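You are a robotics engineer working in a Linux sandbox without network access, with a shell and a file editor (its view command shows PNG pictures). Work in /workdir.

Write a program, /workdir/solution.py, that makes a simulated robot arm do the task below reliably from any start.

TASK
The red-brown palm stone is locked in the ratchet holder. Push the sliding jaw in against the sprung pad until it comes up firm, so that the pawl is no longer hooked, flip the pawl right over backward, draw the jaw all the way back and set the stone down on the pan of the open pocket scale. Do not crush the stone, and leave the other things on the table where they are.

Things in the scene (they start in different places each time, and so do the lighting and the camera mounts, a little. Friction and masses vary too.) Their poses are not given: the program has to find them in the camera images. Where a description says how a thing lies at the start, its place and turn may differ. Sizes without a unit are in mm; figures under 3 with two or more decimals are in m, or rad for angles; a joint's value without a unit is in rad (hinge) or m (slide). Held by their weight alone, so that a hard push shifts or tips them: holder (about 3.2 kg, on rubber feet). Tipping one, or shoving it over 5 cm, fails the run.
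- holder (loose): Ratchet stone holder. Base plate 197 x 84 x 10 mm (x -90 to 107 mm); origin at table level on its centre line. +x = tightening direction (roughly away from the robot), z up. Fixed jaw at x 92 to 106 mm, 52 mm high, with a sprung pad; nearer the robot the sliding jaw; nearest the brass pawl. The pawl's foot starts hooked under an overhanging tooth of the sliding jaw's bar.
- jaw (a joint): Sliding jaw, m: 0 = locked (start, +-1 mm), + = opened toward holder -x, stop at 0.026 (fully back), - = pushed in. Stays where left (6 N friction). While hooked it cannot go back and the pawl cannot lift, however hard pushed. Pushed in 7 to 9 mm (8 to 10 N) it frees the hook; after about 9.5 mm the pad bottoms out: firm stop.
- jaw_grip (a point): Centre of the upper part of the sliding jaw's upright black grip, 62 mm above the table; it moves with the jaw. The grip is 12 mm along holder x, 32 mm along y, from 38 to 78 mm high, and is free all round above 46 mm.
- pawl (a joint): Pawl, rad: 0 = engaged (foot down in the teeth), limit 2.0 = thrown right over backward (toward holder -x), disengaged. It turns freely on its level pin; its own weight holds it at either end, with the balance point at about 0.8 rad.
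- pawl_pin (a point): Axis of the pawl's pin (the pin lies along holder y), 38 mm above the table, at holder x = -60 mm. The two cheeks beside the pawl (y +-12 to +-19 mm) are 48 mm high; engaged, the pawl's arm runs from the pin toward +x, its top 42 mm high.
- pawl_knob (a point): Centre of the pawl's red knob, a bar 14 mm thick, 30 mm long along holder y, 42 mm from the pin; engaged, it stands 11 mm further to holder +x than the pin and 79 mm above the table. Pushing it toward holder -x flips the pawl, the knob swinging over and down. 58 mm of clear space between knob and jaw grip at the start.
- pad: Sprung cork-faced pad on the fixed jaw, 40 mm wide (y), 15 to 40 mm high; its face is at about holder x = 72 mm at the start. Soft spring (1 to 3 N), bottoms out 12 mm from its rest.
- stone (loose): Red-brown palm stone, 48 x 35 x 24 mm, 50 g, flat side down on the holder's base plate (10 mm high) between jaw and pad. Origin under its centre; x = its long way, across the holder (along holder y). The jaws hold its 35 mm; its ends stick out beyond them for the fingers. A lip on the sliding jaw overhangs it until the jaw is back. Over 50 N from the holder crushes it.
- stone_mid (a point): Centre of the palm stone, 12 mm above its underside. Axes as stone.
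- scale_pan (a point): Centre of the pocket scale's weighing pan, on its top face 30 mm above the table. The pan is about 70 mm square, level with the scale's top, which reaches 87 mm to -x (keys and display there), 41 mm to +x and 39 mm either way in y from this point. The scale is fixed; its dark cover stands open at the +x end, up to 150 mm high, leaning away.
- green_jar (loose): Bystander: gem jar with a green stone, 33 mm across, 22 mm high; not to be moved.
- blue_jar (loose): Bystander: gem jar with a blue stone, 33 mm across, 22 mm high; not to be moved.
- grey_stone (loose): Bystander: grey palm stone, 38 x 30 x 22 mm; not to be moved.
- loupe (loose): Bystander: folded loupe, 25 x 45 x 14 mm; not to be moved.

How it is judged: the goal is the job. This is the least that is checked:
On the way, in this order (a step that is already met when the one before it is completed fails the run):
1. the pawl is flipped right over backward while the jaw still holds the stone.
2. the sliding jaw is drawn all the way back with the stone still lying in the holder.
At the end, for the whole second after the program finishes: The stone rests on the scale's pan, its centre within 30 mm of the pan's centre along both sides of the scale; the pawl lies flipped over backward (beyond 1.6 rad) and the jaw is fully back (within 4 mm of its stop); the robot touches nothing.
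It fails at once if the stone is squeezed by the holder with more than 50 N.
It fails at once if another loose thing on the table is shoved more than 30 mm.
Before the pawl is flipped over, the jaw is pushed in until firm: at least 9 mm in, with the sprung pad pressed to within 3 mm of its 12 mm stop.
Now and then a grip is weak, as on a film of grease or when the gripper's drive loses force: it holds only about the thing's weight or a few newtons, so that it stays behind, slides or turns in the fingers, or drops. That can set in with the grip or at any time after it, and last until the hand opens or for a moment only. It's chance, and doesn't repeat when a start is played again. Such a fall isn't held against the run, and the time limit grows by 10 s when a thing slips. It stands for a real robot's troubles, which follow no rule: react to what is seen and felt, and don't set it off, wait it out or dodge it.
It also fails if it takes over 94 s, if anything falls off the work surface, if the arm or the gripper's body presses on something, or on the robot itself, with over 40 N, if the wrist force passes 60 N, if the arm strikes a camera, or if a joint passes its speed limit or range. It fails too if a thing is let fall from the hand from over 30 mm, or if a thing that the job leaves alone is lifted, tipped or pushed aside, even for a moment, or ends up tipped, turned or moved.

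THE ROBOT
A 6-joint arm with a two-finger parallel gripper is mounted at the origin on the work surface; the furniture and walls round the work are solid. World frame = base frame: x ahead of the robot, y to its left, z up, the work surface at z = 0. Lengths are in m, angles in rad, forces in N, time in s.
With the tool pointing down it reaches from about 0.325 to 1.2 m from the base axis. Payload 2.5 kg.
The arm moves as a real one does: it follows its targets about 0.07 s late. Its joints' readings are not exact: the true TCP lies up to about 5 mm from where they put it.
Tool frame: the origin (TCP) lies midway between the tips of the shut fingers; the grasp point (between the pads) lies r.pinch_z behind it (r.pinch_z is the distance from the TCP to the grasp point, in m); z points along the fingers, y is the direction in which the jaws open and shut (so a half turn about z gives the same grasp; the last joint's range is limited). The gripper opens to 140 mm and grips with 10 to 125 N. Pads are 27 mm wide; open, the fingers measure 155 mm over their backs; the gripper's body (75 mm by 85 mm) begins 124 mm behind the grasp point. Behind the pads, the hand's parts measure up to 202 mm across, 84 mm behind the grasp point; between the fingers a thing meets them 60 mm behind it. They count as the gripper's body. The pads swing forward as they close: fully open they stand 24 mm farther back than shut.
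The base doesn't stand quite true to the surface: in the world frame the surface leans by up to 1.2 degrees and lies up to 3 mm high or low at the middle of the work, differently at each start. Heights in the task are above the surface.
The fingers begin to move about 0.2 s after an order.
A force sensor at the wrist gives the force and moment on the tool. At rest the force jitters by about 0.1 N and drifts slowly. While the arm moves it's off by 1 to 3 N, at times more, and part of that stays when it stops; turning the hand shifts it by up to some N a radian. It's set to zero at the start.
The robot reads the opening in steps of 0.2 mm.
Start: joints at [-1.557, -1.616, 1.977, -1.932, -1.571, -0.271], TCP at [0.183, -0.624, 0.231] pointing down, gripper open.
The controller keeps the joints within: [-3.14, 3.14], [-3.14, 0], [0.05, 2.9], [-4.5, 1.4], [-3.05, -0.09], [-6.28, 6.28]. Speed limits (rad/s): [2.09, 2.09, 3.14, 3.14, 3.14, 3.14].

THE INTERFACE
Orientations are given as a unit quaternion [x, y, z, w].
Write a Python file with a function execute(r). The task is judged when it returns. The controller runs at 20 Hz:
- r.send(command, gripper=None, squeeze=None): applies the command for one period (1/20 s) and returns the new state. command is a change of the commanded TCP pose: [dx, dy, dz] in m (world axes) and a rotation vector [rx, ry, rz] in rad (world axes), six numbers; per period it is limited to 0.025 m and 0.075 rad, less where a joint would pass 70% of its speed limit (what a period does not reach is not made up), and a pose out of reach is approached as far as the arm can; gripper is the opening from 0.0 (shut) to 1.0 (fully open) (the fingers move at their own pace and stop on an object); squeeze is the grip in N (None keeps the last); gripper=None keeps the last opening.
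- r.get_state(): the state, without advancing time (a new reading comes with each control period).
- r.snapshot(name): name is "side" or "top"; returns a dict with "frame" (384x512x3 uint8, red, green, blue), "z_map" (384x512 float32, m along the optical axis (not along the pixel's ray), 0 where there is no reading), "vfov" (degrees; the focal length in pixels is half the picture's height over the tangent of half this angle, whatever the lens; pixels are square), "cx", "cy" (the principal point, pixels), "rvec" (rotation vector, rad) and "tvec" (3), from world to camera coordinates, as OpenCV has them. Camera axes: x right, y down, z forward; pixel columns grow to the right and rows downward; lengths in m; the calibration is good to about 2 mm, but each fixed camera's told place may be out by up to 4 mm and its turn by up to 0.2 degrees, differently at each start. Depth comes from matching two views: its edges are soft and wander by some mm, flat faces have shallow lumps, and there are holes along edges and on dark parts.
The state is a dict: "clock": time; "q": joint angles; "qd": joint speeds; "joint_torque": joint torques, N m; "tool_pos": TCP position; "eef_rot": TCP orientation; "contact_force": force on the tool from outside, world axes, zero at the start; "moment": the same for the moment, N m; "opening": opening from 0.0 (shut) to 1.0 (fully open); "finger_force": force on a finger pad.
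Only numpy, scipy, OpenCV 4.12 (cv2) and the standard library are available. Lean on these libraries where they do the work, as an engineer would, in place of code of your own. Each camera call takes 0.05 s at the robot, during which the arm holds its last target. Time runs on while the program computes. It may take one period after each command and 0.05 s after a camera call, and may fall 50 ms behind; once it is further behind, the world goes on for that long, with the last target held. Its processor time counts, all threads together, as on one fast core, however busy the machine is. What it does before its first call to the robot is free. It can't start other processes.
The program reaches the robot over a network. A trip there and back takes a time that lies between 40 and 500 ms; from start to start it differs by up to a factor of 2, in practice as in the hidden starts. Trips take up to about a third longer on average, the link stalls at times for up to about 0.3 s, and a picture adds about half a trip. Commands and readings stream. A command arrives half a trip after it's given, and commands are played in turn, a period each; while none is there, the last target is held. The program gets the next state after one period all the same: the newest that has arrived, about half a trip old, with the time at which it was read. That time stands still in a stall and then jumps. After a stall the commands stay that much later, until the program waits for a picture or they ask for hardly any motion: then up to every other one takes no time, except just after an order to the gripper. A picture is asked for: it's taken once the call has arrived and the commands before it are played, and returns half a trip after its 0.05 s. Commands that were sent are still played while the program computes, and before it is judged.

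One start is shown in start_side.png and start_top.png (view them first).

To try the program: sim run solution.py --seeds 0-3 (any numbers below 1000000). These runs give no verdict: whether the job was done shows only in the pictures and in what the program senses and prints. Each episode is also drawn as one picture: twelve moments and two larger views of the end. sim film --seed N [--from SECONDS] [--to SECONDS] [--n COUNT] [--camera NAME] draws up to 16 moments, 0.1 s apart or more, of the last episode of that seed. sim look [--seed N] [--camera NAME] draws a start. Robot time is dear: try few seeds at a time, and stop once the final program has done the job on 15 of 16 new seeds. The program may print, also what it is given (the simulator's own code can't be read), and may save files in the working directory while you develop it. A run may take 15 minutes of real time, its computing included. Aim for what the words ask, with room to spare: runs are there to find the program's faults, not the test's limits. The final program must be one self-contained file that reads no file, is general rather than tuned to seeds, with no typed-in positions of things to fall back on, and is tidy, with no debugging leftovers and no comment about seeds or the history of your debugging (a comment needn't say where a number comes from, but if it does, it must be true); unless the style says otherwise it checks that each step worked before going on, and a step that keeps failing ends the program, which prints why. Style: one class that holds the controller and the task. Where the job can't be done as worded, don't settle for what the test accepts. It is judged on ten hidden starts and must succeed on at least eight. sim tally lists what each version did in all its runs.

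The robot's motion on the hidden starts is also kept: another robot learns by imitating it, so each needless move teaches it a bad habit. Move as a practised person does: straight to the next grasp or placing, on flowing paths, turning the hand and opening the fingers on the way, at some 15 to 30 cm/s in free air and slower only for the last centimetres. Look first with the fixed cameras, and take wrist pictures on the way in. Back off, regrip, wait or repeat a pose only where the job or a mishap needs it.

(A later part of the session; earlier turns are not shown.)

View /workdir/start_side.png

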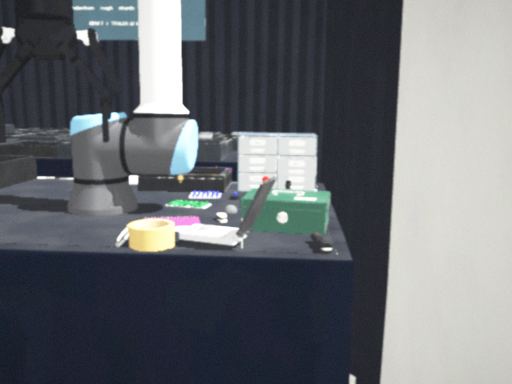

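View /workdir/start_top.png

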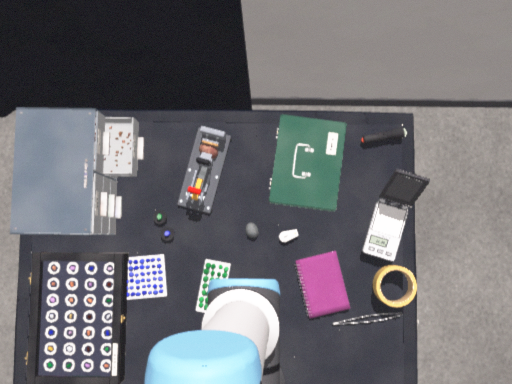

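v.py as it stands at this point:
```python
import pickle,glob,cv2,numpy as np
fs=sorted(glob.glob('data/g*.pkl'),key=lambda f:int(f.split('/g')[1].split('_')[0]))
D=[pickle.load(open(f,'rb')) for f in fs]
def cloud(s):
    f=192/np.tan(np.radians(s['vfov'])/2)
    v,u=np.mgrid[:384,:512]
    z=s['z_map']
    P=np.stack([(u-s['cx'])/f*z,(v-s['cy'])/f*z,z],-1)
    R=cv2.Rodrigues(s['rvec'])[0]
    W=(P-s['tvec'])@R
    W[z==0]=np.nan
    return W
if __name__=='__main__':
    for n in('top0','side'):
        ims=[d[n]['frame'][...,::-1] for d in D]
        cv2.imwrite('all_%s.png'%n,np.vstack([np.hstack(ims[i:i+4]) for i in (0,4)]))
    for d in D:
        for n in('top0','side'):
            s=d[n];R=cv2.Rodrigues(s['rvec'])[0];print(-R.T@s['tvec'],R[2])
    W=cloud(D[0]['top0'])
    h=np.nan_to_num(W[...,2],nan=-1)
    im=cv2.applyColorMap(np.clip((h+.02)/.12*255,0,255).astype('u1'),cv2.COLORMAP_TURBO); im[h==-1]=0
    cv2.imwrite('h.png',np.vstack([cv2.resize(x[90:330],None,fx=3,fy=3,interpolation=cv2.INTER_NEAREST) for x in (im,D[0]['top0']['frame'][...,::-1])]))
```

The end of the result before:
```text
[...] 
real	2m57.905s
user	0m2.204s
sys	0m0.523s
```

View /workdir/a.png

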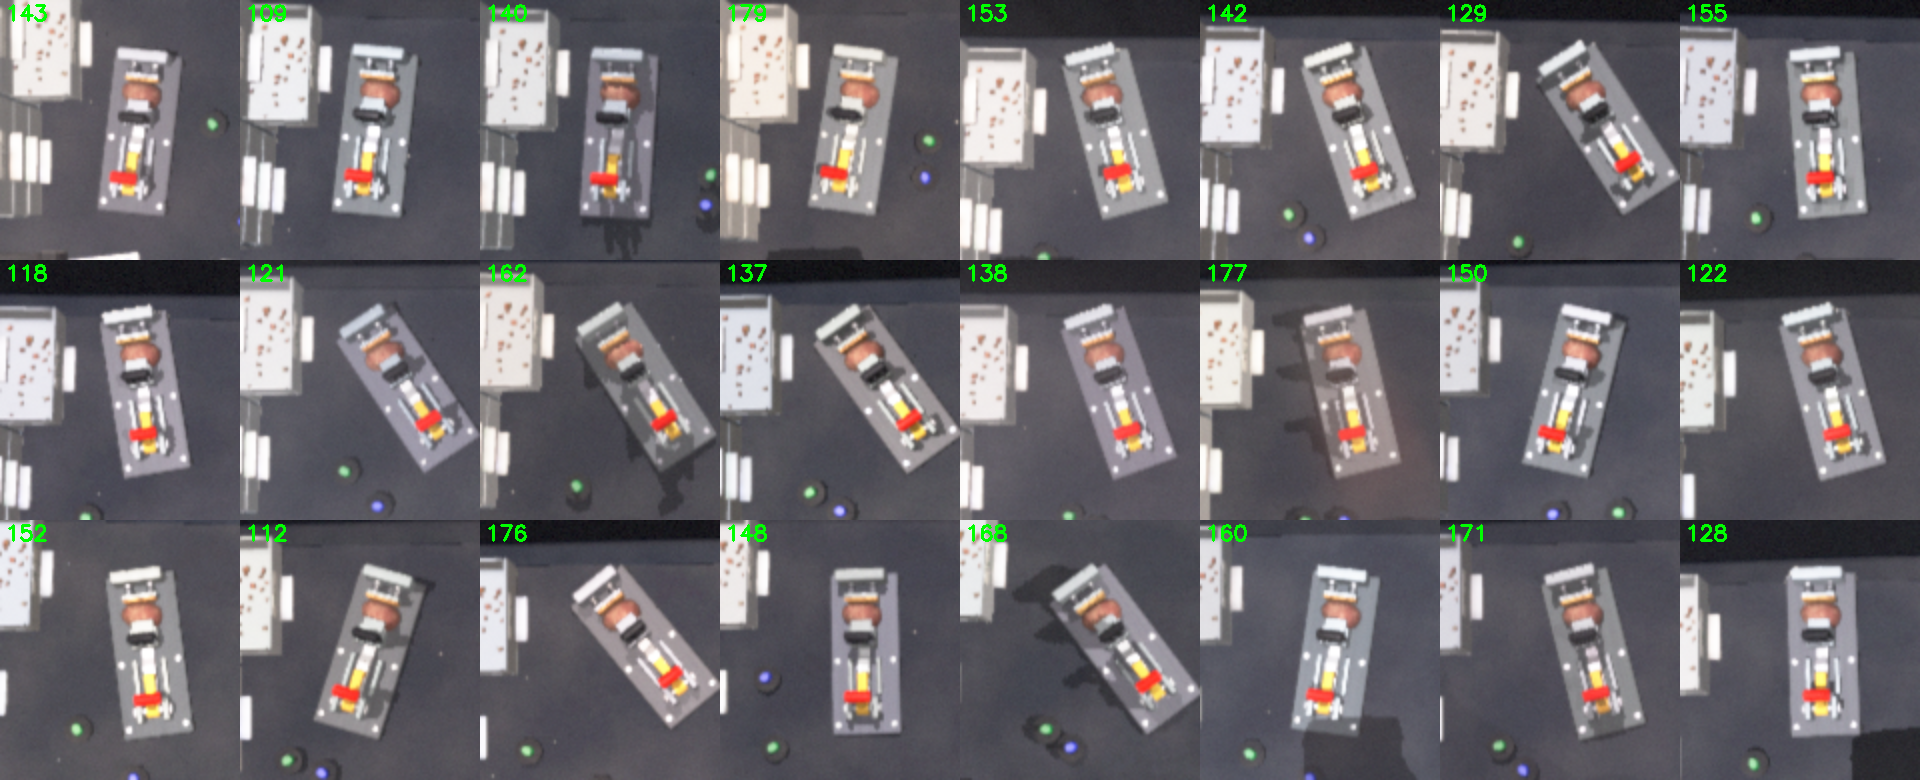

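```bash
cd /workdir; cat > v7.py <<'E'
from v import *
np.set_printoptions(linewidth=200,precision=3,suppress=True)
L=pickle.load(open('probe.pkl','rb'))['log']
print((L[58:85,10]*140).round(1)); print((L[118:145,10]*140).round(1))
print(L[160:250:3,7:10].T.round(1))
T=[];A=[]
for s in range(100,180):
    im=cv2.imread('looks/%d.png'%s);hsv=cv2.cvtColor(im,cv2.COLOR_BGR2HSV)
    st=cv2.inRange(hsv,(0,65,70),(12,150,255));st=cv2.morphologyEx(st,cv2.MORPH_OPEN,np.ones((3,3)))
    n,l,S,c=cv2.connectedComponentsWithStats(st)
    red=cv2.inRange(hsv,(0,150,110),(7,255,255))|cv2.inRange(hsv,(173,150,110),(180,255,255))
    n2,l2,S2,c2=cv2.connectedComponentsWithStats(red)
    g=im.min(2)
    print(s,sorted(S[1:,4].tolist())[::-1][:3],sorted(S2[1:,4].tolist())[::-1][:3],np.percentile(g[140:260,350:450],[60,90,95]),im[:,:300].mean().round())
    A.append((im[100:300,100:420].mean(),im))
A.sort(key=lambda a:a[0])
cv2.imwrite('a.png',np.vstack([np.hstack([a[1] for a in A[:4]]),np.hstack([a[1] for a in A[-4:]])]))
E
python3 v7.py
```

View /workdir/a.png

```text
[139.9 139.9 139.9 139.9 139.9 139.9 139.9 139.9 139.9 139.9 137.6 134.1 121.8  99.   88.5  75.9  71.2  70.1  70.1  70.1  70.1  70.1  70.1  70.1  70.1  70.1  70.1]
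[55.9 55.9 55.9 55.9 55.9 55.9 55.9 55.9 55.9 55.9 50.1 37.8 25.4 12.8  1.3  0.   0.   0.   0.   0.   0.   0.   0.   0.   0.   0.   0. ]
[[ 0.6  1.7  0.5  0.2  0.1 -0.1 -0.3  0.6  1.3 -0.7 -0.2  0.6 -0.5 -0.1  0.3 -0.3 -0.4  1.3  1.   0.6 -0.4 -0.4 -0.  -1.8 -1.  -0.6 -0.7 -1.  -0.6 -0.5]
 [-0.3  0.2 -0.3 -0.6 -0.4 -0.3  0.2  0.2  0.  -0.2  0.5 -1.8  0.2 -1.  -1.5 -1.2 -0.8  0.1  1.  -1.2 -0.7  0.  -0.5 -0.7 -0.9  0.4 -0.5 -0.5 -1.  -0.6]
 [-1.   0.1  1.1  0.3  0.3  0.6  0.2  0.  -0.3  0.2  2.1 -0.9 -0.9  0.3  1.1  1.1  0.1  0.9  1.   0.5 -0.  -0.5  0.3  0.1 -1.1 -0.2  1.  -0.5  0.4  0.1]]
100 [159, 15, 15] [72, 11] [144. 246. 254.] 101.0
101 [148, 15, 15] [68, 9] [148. 252. 255.] 99.0
102 [159, 15, 14] [68, 7] [141. 244. 254.] 106.0
103 [158, 15, 15] [72, 10] [148. 254. 255.] 97.0
104 [158, 18, 18] [72, 8] [143. 254. 255.] 108.0
105 [157, 12, 12] [67, 11] [146. 253. 255.] 101.0
106 [159, 19, 18] [72, 10] [150. 251. 255.] 108.0
107 [158, 15, 15] [68, 11] [135. 252. 255.] 98.0
108 [154, 15, 15] [70, 10] [137. 249. 254.] 100.0
109 [170, 16, 15] [69, 10] [146. 254. 255.] 101.0
110 [159, 18, 18] [73, 8] [139. 241. 252.] 98.0
111 [183, 19, 16] [79, 11] [137.4 249.  254. ] 110.0
112 [174, 15, 15] [75, 9] [140. 249. 255.] 104.0
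113 [145, 14, 12] [65, 10] [152. 253. 255.] 106.0
114 [154, 15, 15] [69, 12] [131. 252. 255.] 97.0
115 [157, 12, 12] [69, 11] [139. 254. 255.] 99.0
116 [163, 15, 15] [68, 8] [149. 252. 255.] 100.0
117 [162, 12, 9] [66, 7] [159.  212.1 230. ] 113.0
118 [154, 15, 12] [70, 11] [153. 252. 255.] 100.0
119 [146, 15, 14] [69, 11] [149. 253. 255.] 102.0
120 [154, 15, 15] [71, 12] [148. 253. 255.] 99.0
121 [154, 15, 15] [70, 6] [157. 245. 254.] 109.0
122 [175, 18, 18] [73, 9] [144. 250. 254.] 102.0
123 [167, 16, 15] [72, 9] [139. 230. 248.] 102.0
124 [163, 15, 15] [68, 12] [134. 252. 255.] 101.0
125 [168, 12, 12] [67, 8] [144. 251. 255.] 101.0
126 [166, 15, 15] [71, 12] [151. 250. 255.] 101.0
127 [153, 15, 15] [74, 8] [147. 251. 255.] 106.0
128 [151, 15, 15] [73, 10] [156. 252. 255.] 107.0
129 [158, 18, 18] [68, 12] [143. 250. 255.] 101.0
130 [157, 15, 15] [70, 9] [147. 253. 255.] 98.0
131 [166, 15, 15] [67, 11] [139. 247. 255.] 99.0
132 [161, 19, 16] [68, 8] [152. 208. 226.] 107.0
133 [168, 15, 15] [69, 9] [153. 249. 254.] 107.0
134 [170, 12] [74, 12, 4] [165. 255. 255.] 116.0
135 [169, 18, 18] [72, 10] [138. 238. 252.] 106.0
136 [148, 15, 15] [66, 10] [144. 252. 255.] 100.0
137 [166, 16, 15] [68, 11] [142. 252. 255.] 98.0
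138 [158, 16, 15] [71, 8] [157. 252. 255.] 107.0
139 [161, 15, 12] [69, 9] [165. 254. 255.] 112.0
140 [162, 16, 15] [75, 8] [146. 215. 223.] 102.0
141 [167, 19, 18] [73, 9] [134.   197.   240.05] 102.0
142 [157, 15, 12] [70, 10] [156. 254. 255.] 102.0
143 [164, 15, 15] [69, 9] [151.  248.1 255. ] 109.0
144 [169, 15, 15] [70, 11] [150. 253. 255.] 103.0
145 [152, 15, 12] [72, 12] [140. 251. 255.] 97.0
146 [153, 18, 16] [67, 9] [140. 242. 254.] 104.0
147 [171, 16, 15] [74, 11] [148. 253. 255.] 101.0
148 [154, 15, 12] [66, 9] [138. 251. 255.] 104.0
149 [150, 15, 12] [69, 10] [156. 251. 255.] 101.0
150 [166, 15, 15] [70, 11] [137. 253. 255.] 96.0
151 [155, 14, 12] [65, 5] [145. 246. 254.] 112.0
152 [169, 15, 12] [70, 12] [154. 254. 255.] 103.0
153 [147, 18, 16] [71, 6] [160. 254. 255.] 107.0
154 [165, 12, 12] [68, 8] [157. 250. 255.] 114.0
155 [156, 15, 14] [73, 12] [139. 253. 255.] 94.0
156 [167, 15, 15] [69, 8, 1] [147. 245. 254.] 106.0
157 [151, 15, 15] [68, 8] [153. 247. 255.] 101.0
158 [164, 15, 15] [71, 8] [151. 251. 255.] 106.0
159 [166, 15, 15] [70, 12] [139. 254. 255.] 99.0
160 [158, 15, 15] [71, 11] [142. 253. 255.] 100.0
161 [169, 15, 12] [72, 8] [157. 253. 255.] 103.0
162 [143, 18, 18] [67, 7] [138. 203. 214.] 108.0
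163 [143, 18, 18] [68, 9] [148. 216. 253.] 105.0
164 [167, 16, 15] [67, 8] [153. 185. 218.] 106.0
165 [165, 18, 15] [73, 7] [151. 250. 255.] 111.0
166 [162, 16, 15] [72, 9] [148. 251. 255.] 102.0
167 [167, 15, 12] [70, 11] [144. 249. 255.] 98.0
168 [155, 18, 15] [72, 8] [150. 249. 255.] 102.0
169 [170, 12, 12] [73, 13] [141. 254. 255.] 103.0
170 [161, 15, 15] [77, 11] [154. 253. 255.] 105.0
171 [156, 16, 15] [71, 7] [140. 245. 254.] 101.0
172 [171, 15, 15] [73, 12] [145. 251. 255.] 101.0
173 [153, 16, 15] [70, 8] [151. 248. 255.] 103.0
174 [158, 15, 15] [73, 8] [143. 235. 253.] 99.0
175 [160, 16, 15] [71, 9] [149. 254. 255.] 101.0
176 [160, 15, 12] [69, 11] [145. 254. 255.] 102.0
177 [167, 19, 18] [67, 9] [149. 223. 254.] 106.0
178 [148, 16, 16] [71, 9] [143. 252. 255.] 99.0
179 [180, 16, 15] [70, 9] [147. 252. 255.] 109.0
```

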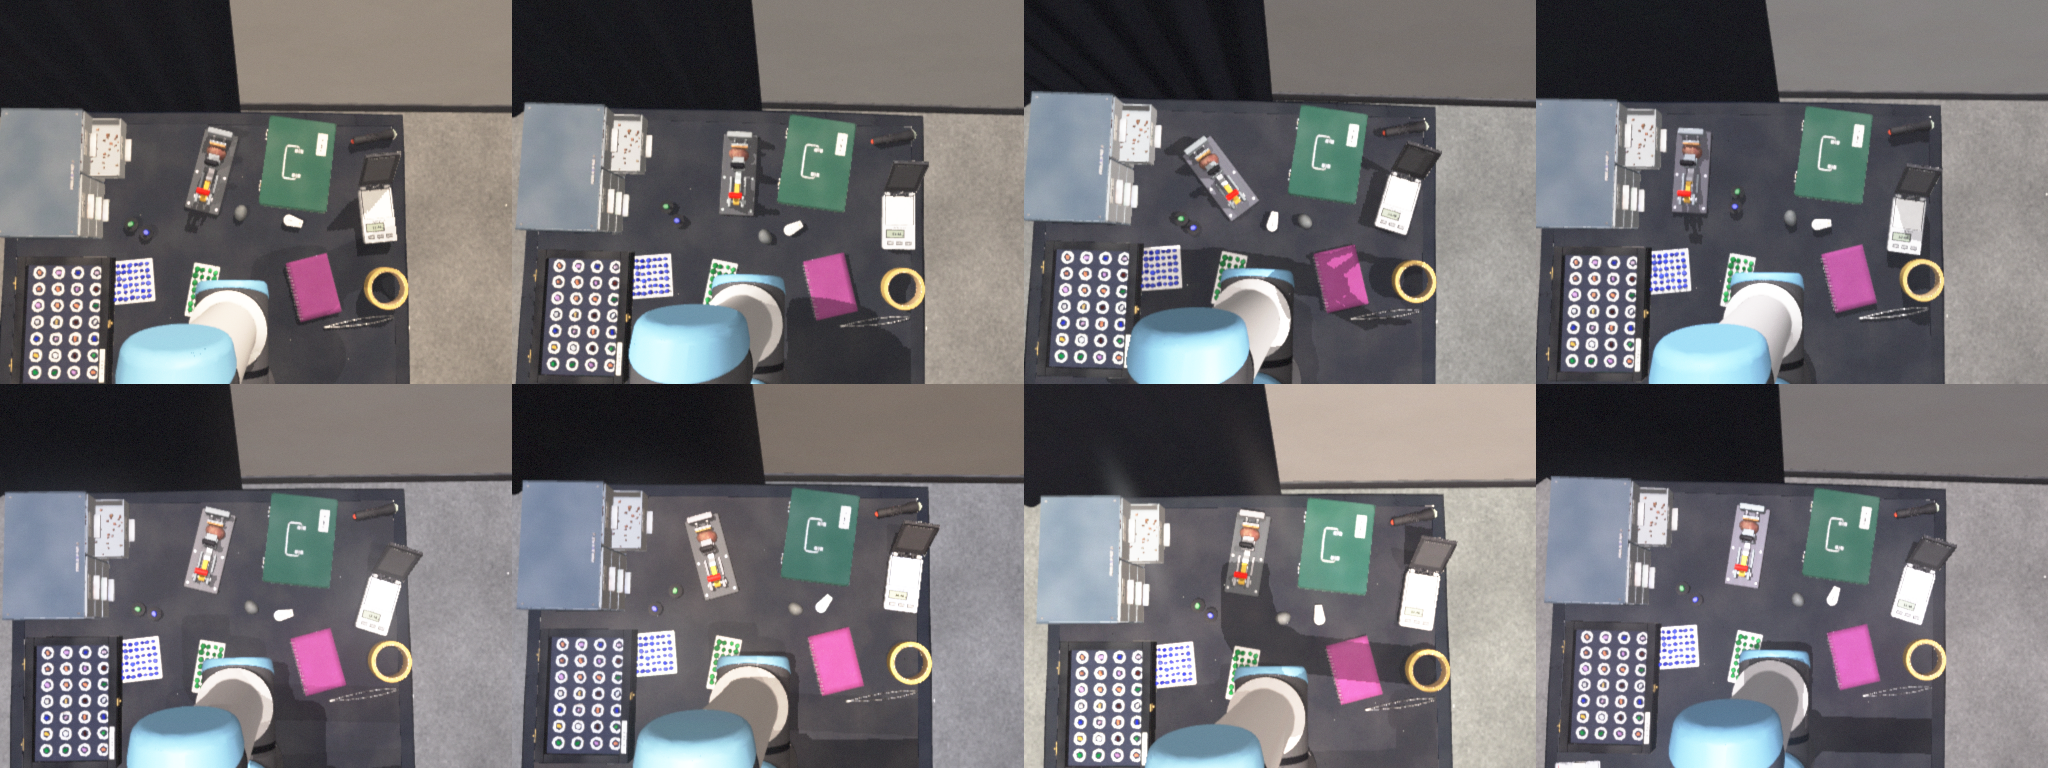

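```bash
cd /workdir; cat > solution.py <<'E'
"""Free the palm stone from the ratchet holder and set it on the pocket scale.

The shut fingers push the jaw in, flip the pawl and hook the jaw back; the open
fingers then take the stone by its ends.  All poses are in the table frame (z is
the height above the work surface), in metres.
"""
import cv2
import numpy as np
from scipy.optimize import least_squares
from scipy.spatial.transform import Rotation

DT = 0.05
UP = np.array([0.0, 0.0, 1.0])
TRIES = 3

# Motion
FAST, NEAR, SLOW = 0.28, 0.12, 0.04      # m/s: free air, among parts, last centimetres
ACCEL, TURN_RATE = 0.6, 0.9
CREEP, CREEP_LEAD = 0.004, 0.0013        # toward a hard stop: speed, lead over the arm
BUMP_FORCE, TOUCH_FORCE, FIRM_FORCE = 12.0, 3.0, 14.0
LOOKOUT_HEIGHT = 0.27

# Hand
FULL_OPENING, FINGER_HALF_WIDTH, FINGER_THICKNESS = 0.140, 0.0135, 0.0075
SQUEEZE = 18.0
GRASP_MARGIN = 0.009                     # gap on each side of the stone before closing
PAD_SWING = 0.002                        # the tips advance this much on closing
TIP_HEIGHT = 0.0055                      # closed tips above what the stone lies on

# Holder, in its own frame
PLATE_HEIGHT = 0.010
KNOB_ENGAGED = np.array([-0.049, 0.0, 0.079])
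GRIP_BACK, GRIP_FRONT = 0.016, 0.028     # faces of the jaw's grip when locked
JAW_IN, JAW_OUT = 0.0095, 0.026
STONE_LOCKED_X, STONE_FREE_X = 0.0545, 0.052
POKE_HEIGHT, FLIP_HEIGHT, OVER_HEIGHT = 0.062, 0.066, 0.108
OPEN_HOLDER_PARTS = (                    # x from, x to, half width, height
    (0.070, 0.092, 0.020, 0.040),        # pad
    (0.092, 0.106, 0.030, 0.052),        # fixed jaw
    (-0.040, 0.020, 0.016, 0.046),       # sliding jaw
    (-0.010, 0.002, 0.016, 0.078),       # its grip
    (-0.108, -0.050, 0.019, 0.048),      # cheeks and knob
    (-0.086, -0.064, 0.007, 0.088))      # pawl arm

# Stone and scale
STONE_LENGTH, STONE_WIDTH, STONE_HEIGHT = 0.048, 0.035, 0.024
SCALE_SIZE, PAN_OFFSET, PAN_HEIGHT = (0.128, 0.078), 0.023, 0.030
PAN_TOLERANCE = 0.020


class StoneJob:
    """Perception, motion control and the steps of the task."""

    def __init__(self, robot):
        self.robot = robot
        self.state = robot.get_state()
        self.level = Rotation.identity()     # table frame -> world frame
        self.surface = 0.0                   # height of the surface by the arm's reckoning
        self.seen_surface = 0.0              # the same by the top camera's depth

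    # ------------------------------------------------------------------ the task

    def run(self):
        self.survey()
        self.open_holder()
        self.move_stone()

    def open_holder(self):
        """Push the jaw in, flip the pawl and draw the jaw back."""
        hand = self.hand_down(self.holder_yaw)
        for attempt in range(TRIES):
            self.push_jaw(hand)
            if self.flip_pawl(FLIP_HEIGHT - 0.003 * attempt) and self.draw_jaw():
                return
        raise RuntimeError("the holder does not open")

    def push_jaw(self, hand):
        """Go down between knob and grip and push the jaw to its firm stop."""
        ahead = self.holder_axes.apply([1, 0, 0])
        touch_x = GRIP_BACK - FINGER_HALF_WIDTH
        gap = self.at_holder(touch_x - 0.014, POKE_HEIGHT)
        ready = self.at_holder(touch_x - 0.008, POKE_HEIGHT)
        self.move(self.route(gap, hand, NEAR) + [(ready, SLOW, 0)], hand, opening=0.0)
        zero = self.settle()
        if not self.press(ahead, 0.030, zero, TOUCH_FORCE + 0.5, speed=0.016, lead=0.006):
            raise RuntimeError("the fingers did not meet the jaw's grip")
        met = self.tcp
        soft = JAW_IN - 0.003 - (self.pos - met) @ ahead
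        self.press(ahead, max(soft, 0.0), zero, FIRM_FORCE, speed=0.012, lead=0.004, wait=False)
        if not self.press(ahead, 0.009, zero, FIRM_FORCE):
            raise RuntimeError("the jaw did not come up firm")
        print(f"jaw firm after {1000 * (self.tcp - met) @ ahead:.1f} mm")
        self.holder += ahead * (self.holder_x() - touch_x - JAW_IN)

    def flip_pawl(self, height):
        """Sweep the knob over backward, rise clear of the pawl and go behind the grip."""
        behind = GRIP_FRONT + JAW_IN + FINGER_HALF_WIDTH + 0.006
        self.move([(self.at_holder(-0.020, height), NEAR, 0.01),
                   (self.at_holder(-0.078, height), 0.09, 0.016),
                   (self.at_holder(-0.078, OVER_HEIGHT + 0.004), NEAR, 0.016),
                   (self.at_holder(behind, OVER_HEIGHT - 0.004), 0.2, 0.022),
                   (self.at_holder(behind, POKE_HEIGHT), NEAR, 0)], limit=2 * FIRM_FORCE)
        picture = self.robot.snapshot("side")
        rows, cols = np.nonzero(self.knob_mask(picture))
        origin, rays = self.rays(picture, cols, rows)
        rays /= np.linalg.norm(rays, axis=1, keepdims=True)
        engaged = self.at_holder(KNOB_ENGAGED[0], KNOB_ENGAGED[2])
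        if np.sum(np.linalg.norm(np.cross(rays, engaged - origin), axis=1) < 0.022) >= 3:
            print("the pawl is still engaged")
            return False
        return True

    def draw_jaw(self):
        """Hook the jaw back to its stop; its full travel also proves the pawl is off."""
        back = self.holder_axes.apply([-1, 0, 0])
        locked_x = GRIP_FRONT + FINGER_HALF_WIDTH
        stop_x = locked_x - JAW_OUT
        zero = self.settle()
        stopped = self.press(back, self.holder_x() - stop_x - 0.002, zero, FIRM_FORCE,
                             speed=0.04, lead=0.02, wait=False)
        stopped = stopped or self.press(back, 0.007, zero, FIRM_FORCE - 2)
        short = self.holder_x() - stop_x
        print(f"jaw {'stopped' if stopped else 'still loose'} {1000 * short:.1f} mm before its end")
        return stopped and short < 0.004

    def move_stone(self):
        """Carry the stone to the pan, finding and taking it again if it slips."""
        stone = self.at_holder(STONE_FREE_X - 0.001, PLATE_HEIGHT), self.holder_yaw + np.pi / 2
        for attempt in range(2 * TRIES):
            grasp = self.pick(*stone, from_holder=attempt == 0)
            if grasp and self.place(*grasp) and self.seen_on_pan():
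                return
            stone = self.look_for_stone()
            if self.on_pan(stone[0]):
                return
        raise RuntimeError("the stone keeps slipping")

    def pick(self, base, yaw, from_holder):
        """Grasp the stone lying at base; return its place in the hand, or None."""
        hand, width, room = self.choose_grasp(base, yaw, from_holder)
        opening = width + 2 * GRASP_MARGIN
        axis = hand.apply(UP)
        lean = np.hypot(*axis[:2])
        feel = lean > 0.1 or not from_holder
        goal = self.grasp_point(base, hand, width)
        start = goal - axis * (0.008 if feel else 0.002)
        if from_holder:
            legs = [(self.back_off(start, hand, POKE_HEIGHT + 0.002), NEAR, 0.016)]
        else:
            legs = self.route(start, hand, NEAR)[:-1]
        legs += [(start - axis * 0.014, NEAR if room > 0.006 else SLOW, 0),
                 (start, SLOW if room > 0.006 else 0.015, 0)]
        self.move(legs, hand, opening, limit=2 * FIRM_FORCE)
        zero = self.settle()
        if self.press(axis, 0.018 if feel else 0.002, zero, TOUCH_FORCE):
            rise = PAD_SWING + 0.001 - GRASP_MARGIN * lean
            self.move([(self.tcp - axis * rise, SLOW, 0)], limit=np.inf)
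        held = self.close_fingers()
        print(f"grasp: lean {np.degrees(lean):.0f} deg, room {1000 * room:.0f} mm, "
              f"width {1000 * held:.1f} mm")
        if held < 0.8 * STONE_HEIGHT:
            return None
        return np.append((goal - base)[:2], self.pos[2] - base[2]), held

    def place(self, offset, held):
        """Carry the stone over and lower it until it is felt to rest on the pan."""
        across = self.rot.apply([0, 1, 0])
        turn = self.half_turn(self.scale_yaw + np.pi / 2 - np.arctan2(across[1], across[0]))
        turn = Rotation.from_rotvec(turn * UP)
        hand = turn * self.rot
        rest = self.pan + turn.apply(offset)
        legs = self.route(rest + 0.022 * UP, hand, NEAR)
        if not self.move(legs + [(rest + 0.006 * UP, SLOW, 0)], hand, abort=self.dropped):
            print("the stone slipped out of the fingers")
            return False
        zero = self.settle()
        if not self.press(-UP, 0.020, zero, TOUCH_FORCE - 1) or self.dropped():
            print("the stone was not felt to land on the pan")
            return False
        self.move([(self.tcp, SLOW, 0)], limit=np.inf, opening=held + 2 * GRASP_MARGIN)
        self.hold(0.3)
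        self.move([(self.pos - hand.apply(UP) * 0.07, 0.18, 0)])
        return True

    def look_for_stone(self):
        """Open, swing the arm out of the top camera's way and find the stone."""
        self.move([(self.pos, SLOW, 0)], opening=STONE_LENGTH + 2 * GRASP_MARGIN, limit=np.inf)
        self.hold(0.3)
        bearing = np.arctan2(self.pos[1], self.pos[0])
        middle = (self.holder + self.pan) / 2
        side = 1 if bearing < np.arctan2(middle[1], middle[0]) else -1
        for swing in (0.6, 1.0, -0.6):
            angle = bearing + side * swing
            spot = np.array([0.52 * np.cos(angle), 0.52 * np.sin(angle), LOOKOUT_HEIGHT])
            legs = self.route(spot, self.rot, FAST)
            self.move(legs[:-2] + legs[-1:])
            stone = self.find_stone(self.robot.snapshot("top"))
            if stone:
                return stone
        raise RuntimeError("the stone is nowhere to be seen")

    def seen_on_pan(self):
        picture = self.robot.snapshot("side")
        cloud = self.cloud(picture)
        near = np.linalg.norm(cloud - self.pan, axis=2) < 0.08
        points = cloud[self.stone_mask(picture) & near]
        if len(points) < 20:
            return False
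        face = np.median(points, axis=0)
        sight = face - self.rays(picture, 0, 0)[0]
        centre = face + sight / np.linalg.norm(sight) * 0.016
        return self.on_pan(centre - UP * STONE_HEIGHT / 2)

    def on_pan(self, base):
        offset = Rotation.from_rotvec(-self.scale_yaw * UP).apply(base - self.pan)
        print(f"stone seen at {np.round(1000 * offset)} mm from the pan's centre")
        return np.abs(offset).max() < PAN_TOLERANCE

    # ------------------------------------------------------------------ planning

    def at_holder(self, x, z):
        return self.holder + self.holder_axes.apply([x, 0, z])

    def holder_x(self):
        return self.holder_axes.inv().apply(self.tcp - self.holder)[0]

    @staticmethod
    def half_turn(angle):
        return (angle + np.pi / 2) % np.pi - np.pi / 2

    def hand_down(self, yaw, roll=0.0):
        """Fingers down, closing across yaw, by the smaller of the two possible turns."""
        ahead = self.rot.apply([1, 0, 0])
        now = np.arctan2(ahead[1], ahead[0])
        return Rotation.from_euler("ZX", [now + self.half_turn(yaw - now), np.pi + roll])

    @staticmethod
    def back_off(point, hand, height):
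        """The point at the given height on the hand's axis through point."""
        axis = hand.apply(UP)
        return point + axis * (height - point[2]) / axis[2]

    def route(self, goal, hand, end_speed):
        """Legs that rise, cross just above whatever is in the way and descend to goal."""
        start, line = self.pos[:2], goal[:2] - self.pos[:2]
        xy, heights = self.obstacles[:, :2], self.obstacles[:, 2]
        along = np.clip((xy - start) @ line / max(line @ line, 1e-9), 0, 1)
        aside = np.linalg.norm(xy - start - along[:, None] * line, axis=1)
        top = max(heights[aside < 0.048].max(initial=0) + 0.030,
                  heights[aside < 0.080].max(initial=0) - 0.040, OVER_HEIGHT, goal[2] + 0.001)
        legs = [(self.back_off(goal, hand, top), FAST, 0.05), (goal, end_speed, 0.006)]
        if self.pos[2] < top:
            legs.insert(0, (self.back_off(self.pos, self.rot, top), 0.18, 0.05))
        return legs

    @staticmethod
    def grasp_point(base, hand, width):
        """TCP that centres the stone between the pads and keeps both tips off its support."""
        axis = hand.apply(UP)
        dip = (width / 2 + FINGER_THICKNESS) * np.hypot(*axis[:2])
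        height = max(TIP_HEIGHT, dip + 0.001) - PAD_SWING
        return base + UP * STONE_HEIGHT / 2 + axis * (STONE_HEIGHT / 2 - height)

    def choose_grasp(self, base, yaw, by_ends):
        """The least leaning grasp with room for the open hand: (rotation, width, room)."""
        points = np.vstack([self.obstacles, self.holder_parts()])
        points = points[(np.linalg.norm(points[:, :2] - base[:2], axis=1) < 0.13)
                        & (points[:, 2] > base[2] + 0.011)]
        options = []
        for skew in np.radians([90] if by_ends else [0, 20, -20, 90, 75, -75]):
            width = np.hypot(STONE_WIDTH * np.cos(skew), STONE_LENGTH * np.sin(skew))
            for roll in np.radians([0, 5, -5, 10, -10, 14, -14]):
                hand = self.hand_down(yaw + skew, roll)
                room = self.room(self.grasp_point(base, hand, width), hand,
                                 width + 2 * GRASP_MARGIN, points)
                cost = 60 * max(0.008 - room, 0) + abs(roll) + 0.2 * abs(np.sin(2 * skew)) + width
                options.append((cost, hand, width, room))
        _, hand, width, room = min(options, key=lambda option: option[0])
        if room < -0.010:
            raise RuntimeError("there is no room for the hand at the stone")
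        return hand, width, room

    @staticmethod
    def room(tcp, hand, opening, points):
        """Signed distance from the points to the hand, swept back along its axis."""
        x, y, z = hand.inv().apply(points - tcp).T
        half = opening / 2
        least = np.inf
        for thickness, inner, outer, start in ((FINGER_HALF_WIDTH, half, half + 0.008, 0.003),
                                               (FINGER_HALF_WIDTH, half, half + 0.013, 0.034),
                                               (0.019, -np.inf, half + 0.031, 0.072),
                                               (0.040, -np.inf, 0.068, 0.140)):
            gaps = np.array([abs(x) - thickness, np.maximum(inner - abs(y), abs(y) - outer),
                             start + z])
            distance = np.linalg.norm(np.maximum(gaps, 0), axis=0) + np.minimum(gaps.max(0), 0)
            least = min(least, distance.min(initial=np.inf))
        return least

    def holder_parts(self):
        """Points on the top faces of the opened holder, too fine for the depth map."""
        points = [(x, y, height) for x0, x1, half, height in OPEN_HOLDER_PARTS
                  for x in np.linspace(x0, x1, 7) for y in np.linspace(-half, half, 7)]
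        return self.holder + self.holder_axes.apply(points)

    # ------------------------------------------------------------------ control

    @property
    def tcp(self):
        return self.level.inv().apply(self.state["tool_pos"]) - UP * self.surface

    @property
    def force(self):
        return self.level.inv().apply(self.state["contact_force"])

    @property
    def opening(self):
        return self.state["opening"] * FULL_OPENING

    def dropped(self):
        return self.opening < 0.7 * STONE_HEIGHT

    def step(self, pos, rot=None, opening=None):
        """Command a pose for one period."""
        rot = self.rot if rot is None else rot
        change = self.level.apply([pos - self.pos, (rot * self.rot.inv()).as_rotvec()])
        gripper = None if opening is None else opening / FULL_OPENING
        self.state = self.robot.send(change.ravel(), gripper=gripper, squeeze=SQUEEZE)
        self.pos, self.rot = pos, rot

    def hold(self, seconds):
        for _ in range(round(seconds / DT)):
            self.step(self.pos)

    def settle(self):
        """Wait for the readings to catch up with the commands; return the resting force."""
        for _ in range(30):
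            self.step(self.pos)
            if np.linalg.norm(self.tcp - self.pos) < 0.0006:
                return self.force
        raise RuntimeError("the arm is held off its target")

    def close_fingers(self):
        """Close until the fingers stand still; return their opening."""
        before, widths = self.opening, []
        for _ in range(40):
            clock = self.state["clock"]
            self.step(self.pos, opening=0.0)
            if self.state["clock"] > clock:
                widths.append(self.opening)
            if len(widths) >= 3 and widths[-1] < before - 0.003 and np.ptp(widths[-3:]) < 0.0005:
                break
        return self.opening

    def move(self, legs, rot=None, opening=None, limit=BUMP_FORCE, abort=None):
        """Follow legs (end point, speed, corner radius) in one flowing move.

        The hand turns to rot on the way.  Returns False if abort() cut the move short.
        """
        first = self.rot
        turn = np.zeros(3) if rot is None else (rot * first.inv()).as_rotvec()
        points, turned, times = self.time_path(legs, np.linalg.norm(turn))
        zero, time, pace = self.force, 0.0, 1.0
        tick = times[-1] / np.ceil(times[-1] / DT)
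        while time < times[-1] - 1e-9 and pace > 0:
            time += tick * pace
            pos = np.array([np.interp(time, times, values) for values in points.T])
            self.step(pos, Rotation.from_rotvec(turn * np.interp(time, times, turned)) * first,
                      opening)
            if np.linalg.norm(self.force - zero) > limit:
                self.step(self.tcp)
                raise RuntimeError("the hand ran into something")
            if pace < 1 or (abort and abort()):
                pace -= 0.125
        return pace == 1

    def time_path(self, legs, angle):
        """Round the corners and time the path: (points, share of the turn done, times)."""
        corners = np.array([self.pos] + [leg[0] for leg in legs])
        lengths = np.maximum(np.linalg.norm(np.diff(corners, axis=0), axis=1), 1e-9)
        if lengths.sum() < 1e-4:
            return corners[[0, -1]], np.array([0.0, 1.0]), np.array([0.0, DT])
        points, speeds = [corners[:1]], [[0.0]]
        u = np.linspace(0, 1, 25)[1:, None]
        for i, (end, speed, radius) in enumerate(legs):
            last = i == len(legs) - 1
            begin = points[-1][-1]
            cut = 0 if last else min(radius / lengths[i], 0.75 if i == 0 else 0.45)
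            entry = end + (corners[i] - end) * cut
            if np.linalg.norm(entry - begin) > 1e-6:
                points.append(begin + (entry - begin) * (1 - np.cos(np.pi * u)) / 2)
                speeds.append(np.full(len(u), speed))
            if cut:
                leave = end + (corners[i + 2] - end) * min(radius / lengths[i + 1], 0.55)
                points.append((1 - u) ** 2 * entry + 2 * u * (1 - u) * end + u ** 2 * leave)
                speeds.append(np.interp(u[:, 0], [0, 1], [speed, legs[i + 1][1]]))
        points, speeds = np.vstack(points), np.concatenate(speeds)
        steps = np.diff(points, axis=0)
        ds = np.maximum(np.linalg.norm(steps, axis=1), 1e-9)
        s = np.append(0, np.cumsum(ds))
        bend = np.linalg.norm(np.diff(steps / ds[:, None], axis=0), axis=1) * 2 / (ds[1:] + ds[:-1])
        speeds[1:-1] = np.minimum(speeds[1:-1], np.sqrt(ACCEL / np.maximum(bend, 1e-6)))
        speeds[-1] = 0.0

        # The turn is made on the longest leg.
        longest = np.argmax(lengths)
        begin, end = s[[np.argmin(np.linalg.norm(points - corner, axis=1))
                        for corner in corners[longest:longest + 2]]]
        phase = np.clip((s - begin) / max(end - begin, 1e-6), 0, 1)
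        turned = (1 - np.cos(np.pi * phase)) / 2
        speeds = np.minimum(speeds, TURN_RATE / np.maximum(angle * np.gradient(turned, s), 1e-6))

        reach = 2 * ACCEL * s
        speeds = np.sqrt(np.maximum(np.minimum(
            np.minimum.accumulate(speeds ** 2 - reach) + reach,
            np.minimum.accumulate((speeds ** 2 + reach)[::-1])[::-1] - reach), 0))
        return points, turned, np.append(0, np.cumsum(2 * ds / (speeds[1:] + speeds[:-1])))

    def press(self, direction, reach, zero, limit, speed=CREEP, lead=CREEP_LEAD, wait=True):
        """Advance up to reach until the resisting force passes limit; return whether it did.

        The target never runs more than lead ahead of the last reading, which bounds the
        force on meeting something stiff however late the readings come.
        """
        start, sent = self.pos, 0.0
        for _ in range(round((2 * reach / speed + 2) / DT)):
            if (zero - self.force) @ direction > limit:
                return True
            done = (self.tcp - start) @ direction
            if sent >= reach and (not wait or done > reach - 0.0003):
                break
            sent = max(sent, min(sent + speed * DT, reach, max(done, 0) + lead))
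            self.step(start + direction * sent)
        return False

    # ------------------------------------------------------------------ perception

    def survey(self):
        """Find the table, the holder, the scale and the obstacles in the top view."""
        for attempt in range(TRIES):
            picture = self.robot.snapshot("top")
            self.fit_table(picture)
            if self.find_holder(picture) and self.find_scale(picture):
                break
        else:
            raise RuntimeError("the holder or the scale is not to be seen")
        self.map_obstacles(picture)
        # The surface is within 3 mm of z = 0 at the middle of the work, which is
        # closer than the depth map can tell.
        middle = (self.holder + self.pan) / 2
        self.surface = self.level.inv().apply([middle[0], middle[1], 0.0])[2]
        self.pos = self.tcp
        self.rot = self.level.inv() * Rotation.from_quat(self.state["eef_rot"])

    def fit_table(self, picture):
        self.level, self.surface = Rotation.identity(), 0.0
        points = self.cloud(picture)[::5, ::5]
        dark = picture["frame"][::5, ::5].max(axis=2) < 130
        points = points[dark & (np.abs(points[..., 2]) < 0.022)]
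        terms = np.column_stack([points[:, :2], np.ones(len(points))])
        a, b, c = least_squares(lambda plane: terms @ plane - points[:, 2], np.zeros(3),
                                jac=lambda plane: terms.copy(), loss="cauchy", f_scale=0.003).x
        self.level = Rotation.from_rotvec([b, -a, 0.0])
        self.surface = self.seen_surface = c

    def find_holder(self, picture):
        """Holder pose from its red knob and the two ends of the stone."""
        knob = self.largest(self.knob_mask(picture))
        stone = self.largest(self.stone_mask(picture))
        if knob.sum() < 25 or stone.sum() < 60:
            return False
        knob = self.on_plane(picture, knob, KNOB_ENGAGED[2]).mean(axis=0)
        stone = self.on_plane(picture, stone, PLATE_HEIGHT + STONE_HEIGHT / 2) - knob
        ahead = stone.mean(axis=0)
        distance = np.linalg.norm(ahead)
        ends = np.percentile(stone @ [-ahead[1], ahead[0]] / distance, [2, 98])
        self.holder_yaw = np.arctan2(ahead[1], ahead[0]) + ends.mean() / distance
        self.holder_axes = Rotation.from_rotvec(self.holder_yaw * UP)
        self.holder = np.append(knob, 0) - self.holder_axes.apply([KNOB_ENGAGED[0], 0, 0])
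        return abs(distance - (STONE_LOCKED_X - KNOB_ENGAGED[0])) < 0.015

    def find_scale(self, picture):
        """Pan centre from the scale's pale top; its cover marks the +x end."""
        cloud = self.cloud(picture)
        level = (np.abs(cloud[..., 2] - PAN_HEIGHT) < 0.013).astype(np.uint8)
        level = cv2.dilate(level, np.ones((7, 7)))
        pale = cv2.inRange(cv2.cvtColor(picture["frame"], cv2.COLOR_RGB2HSV),
                           (0, 0, 135), (180, 70, 255))
        mask = cv2.morphologyEx(pale * level, cv2.MORPH_CLOSE, np.ones((3, 3)))
        mask = cv2.morphologyEx(mask, cv2.MORPH_OPEN, np.ones((7, 7)))
        count, labels, stats, _ = cv2.connectedComponentsWithStats(mask)
        options = []
        for label in range(1, count):
            if stats[label, cv2.CC_STAT_AREA] > 600:
                outline = self.on_plane(picture, labels == label, PAN_HEIGHT)
                centre, size, angle = cv2.minAreaRect(outline.astype(np.float32))
                yaw = np.radians(angle + (90 if size[1] > size[0] else 0))
                misfit = np.abs(np.sort(size)[::-1] - SCALE_SIZE).max()
                options.append((misfit, np.array(centre), yaw))
        if not options:
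            return False
        misfit, centre, yaw = min(options, key=lambda option: option[0])
        ahead = np.array([np.cos(yaw), np.sin(yaw)])
        tall = cloud[cloud[..., 2] > 0.06][:, :2]
        front, rear = (np.sum(np.linalg.norm(tall - centre - reach * ahead, axis=1) < 0.03)
                       for reach in (0.1, -0.1))
        if rear > front:
            ahead, yaw = -ahead, yaw + np.pi
        self.pan, self.scale_yaw = np.append(centre + PAN_OFFSET * ahead, PAN_HEIGHT), yaw
        return misfit < 0.02

    def map_obstacles(self, picture):
        """Everything on the table but holder and arm, grown to make up for soft depth edges."""
        depth = np.where(picture["z_map"] > 0, picture["z_map"], 9).astype(np.float32)
        depth = cv2.erode(cv2.medianBlur(depth, 3), np.ones((5, 5)))
        points = self.cloud({**picture, "z_map": depth})[::2, ::2].reshape(-1, 3)
        points = points[(points[:, 2] > 0.011) & (points[:, 2] < 0.23)
                        & (np.hypot(points[:, 0], points[:, 1]) > 0.3)]
        x, y, z = self.holder_axes.inv().apply(points - self.holder).T
        height = np.where(np.abs(y) < 0.028, 0.1, 0.062)
        self.obstacles = points[~((x > -0.1) & (x < 0.12) & (np.abs(y) < 0.052) & (z < height))]

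    def find_stone(self, picture):
        """(Point under the stone's centre, direction of its length), or None if hidden."""
        mask = self.largest(self.stone_mask(picture))
        heights = self.cloud(picture)[..., 2] + self.surface - self.seen_surface
        if np.isfinite(heights[mask]).sum() < 100:
            return None
        rim = cv2.dilate(mask.astype(np.uint8), np.ones((13, 13))) > 0
        top = np.nanpercentile(heights[mask], 75)
        if top < 0 or np.any(heights[rim] > 0.25):
            return None
        support = max(top - 0.9 * STONE_HEIGHT, 0.0)
        outline = self.on_plane(picture, mask, support + STONE_HEIGHT / 2)
        length = np.linalg.eigh(np.cov(outline.T))[1][:, 1]
        return np.append(outline.mean(axis=0), support), np.arctan2(length[1], length[0])

    @staticmethod
    def knob_mask(picture):
        hsv = cv2.cvtColor(picture["frame"], cv2.COLOR_RGB2HSV)
        return ((hsv[..., 0] <= 7) | (hsv[..., 0] >= 173)) & (hsv[..., 1] > 150) & (hsv[..., 2] > 110)

    @staticmethod
    def stone_mask(picture):
        hsv = cv2.cvtColor(picture["frame"], cv2.COLOR_RGB2HSV)
        mask = cv2.inRange(hsv, (0, 60, 70), (12, 150, 255))
        return cv2.morphologyEx(mask, cv2.MORPH_OPEN, np.ones((3, 3))) > 0

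    @staticmethod
    def largest(mask):
        count, labels, stats, _ = cv2.connectedComponentsWithStats(mask.astype(np.uint8))
        return mask if count < 2 else labels == 1 + np.argmax(stats[1:, cv2.CC_STAT_AREA])

    def rays(self, picture, cols, rows):
        """Camera position and the pixels' rays, scaled to unit depth."""
        focal = picture["frame"].shape[0] / 2 / np.tan(np.radians(picture["vfov"]) / 2)
        to_table = (Rotation.from_rotvec(picture["rvec"]) * self.level).as_matrix()
        rays = np.stack([(cols - picture["cx"]) / focal, (rows - picture["cy"]) / focal,
                         np.ones(np.shape(cols))], axis=-1)
        return -picture["tvec"] @ to_table - UP * self.surface, rays @ to_table

    def cloud(self, picture):
        depth = np.where(picture["z_map"] > 0, picture["z_map"], np.nan)
        rows, cols = np.indices(depth.shape)
        origin, rays = self.rays(picture, cols, rows)
        return origin + rays * depth[..., None]

    def on_plane(self, picture, mask, height):
        """x, y of the masked pixels, taken to lie at the given height."""
        rows, cols = np.nonzero(mask)
        origin, rays = self.rays(picture, cols, rows)
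        return (origin + rays * (height - origin[2]) / rays[:, 2:])[:, :2]


def execute(r):
    try:
        StoneJob(r).run()
    except RuntimeError as reason:
        print(f"stopped: {reason}")
E
cat > off.py <<'E'
from v import *
import time, solution as S
np.set_printoptions(linewidth=200,precision=1,suppress=True)
class R:
    def __init__(s,d): s.d=d
    def get_state(s): return s.d['state']
    def snapshot(s,n): return s.d['top0' if n=='top' else n]
for d,seed in zip(D,(2,3,0,1,4,7,5,6)):
    j=S.StoneJob(R(d));t=time.process_time();j.survey();t=time.process_time()-t
    p=d['top0'];g=p['frame'].min(2).astype(float)
    rows,cols=np.indices(g.shape);sf=j.surface;j.surface=j.seen_surface
    xy=j.on_plane(p,g>=0,.011);j.surface=sf;loc=j.holder_axes.inv().apply(np.c_[xy,0*xy[:,0]]-j.holder)[:,:2];g=g.ravel();sc=[]
    for c in((0,.034),(0,-.034),(-.078,.034),(-.078,-.034)):
        m=np.linalg.norm(loc-c,axis=1)<.007;w=np.maximum(g[m]-np.median(g[m])-15,0);sc.append((loc[m]*w[:,None]).sum(0)/w.sum()-c)
    j.rot=j.hand_down(j.holder_yaw)
    t2=time.process_time();h,w,room=j.choose_grasp(j.at_holder(.051,.01),j.holder_yaw+np.pi/2,True);t2=time.process_time()-t2
    print(seed,'t%.2f %.3f'%(t,t2),j.holder*1000,'%.1f'%np.degrees(j.holder_yaw),j.pan*1000,'%.1f'%np.degrees(j.scale_yaw),np.ravel(sc)*1000,np.degrees(h.apply([0,0,1])[:2]),'%.1f'%(room*1000),len(j.obstacles))
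E
python3 off.py
```

```text
2 t0.06 0.014 [516.2 139.7   0. ] -5.7 [ 423.  -344.6   30. ] 1.0 [ 0.4 -0.5 -0.1 -0.5  0.3  0.  -0.4  0.2] [-0. -0.] 14.1 14368
3 t0.16 0.002 [516.   90.2   0. ] 21.3 [ 408.4 -331.    30. ] 358.5 [-0.2  0.8  0.7  0.3  0.7  0.   0.5  0.2] [-0.  0.] 14.1 14342
0 t0.13 0.012 [499.4 146.4   0. ] 14.5 [ 441.6 -361.2   30. ] 340.8 [ 1.8 -0.2 -0.3 -0.2  1.5  1.6 -0.3  1.3] [ 0. -0.] 14.1 15390
1 t0.11 0.014 [485.2  78.9   0. ] -13.8 [ 431.8 -317.4   30. ] 4.7 [-0.   0.5  0.7  0.4  0.  -1.   1.  -0.5] [-0. -0.] 14.1 14543
4 t0.11 0.004 [517.1 158.1   0. ] -18.4 [ 439.1 -325.5   30. ] 4.6 [-0.4  1.3  1.7  1.4  0.  -0.6  1.3 -0.9] [-0. -0.] 14.1 15147
7 t0.10 0.002 [502.5 200.9   0. ] 6.0 [ 404.7 -339.6   30. ] 354.3 [ 0.8 -1.  -0.1 -0.9  0.7 -0.1  1.   0.1] [-1.4 13.8] -4.3 14566
5 t0.12 0.002 [507.1 111.7   0. ] -20.9 [ 426.5 -334.4   30. ] 10.7 [-0.9  0.6  0.8  1.   0.  -1.3  1.6 -0.7] [-0. -0.] 14.1 14812
6 t0.12 0.002 [506.1 175.3   0. ] -2.3 [ 386.3 -305.6   30. ] 10.8 [ 0.6  0.1 -0.   0.2  0.8  0.4  0.3  0.4] [-0. -0.] 8.6 15099
```

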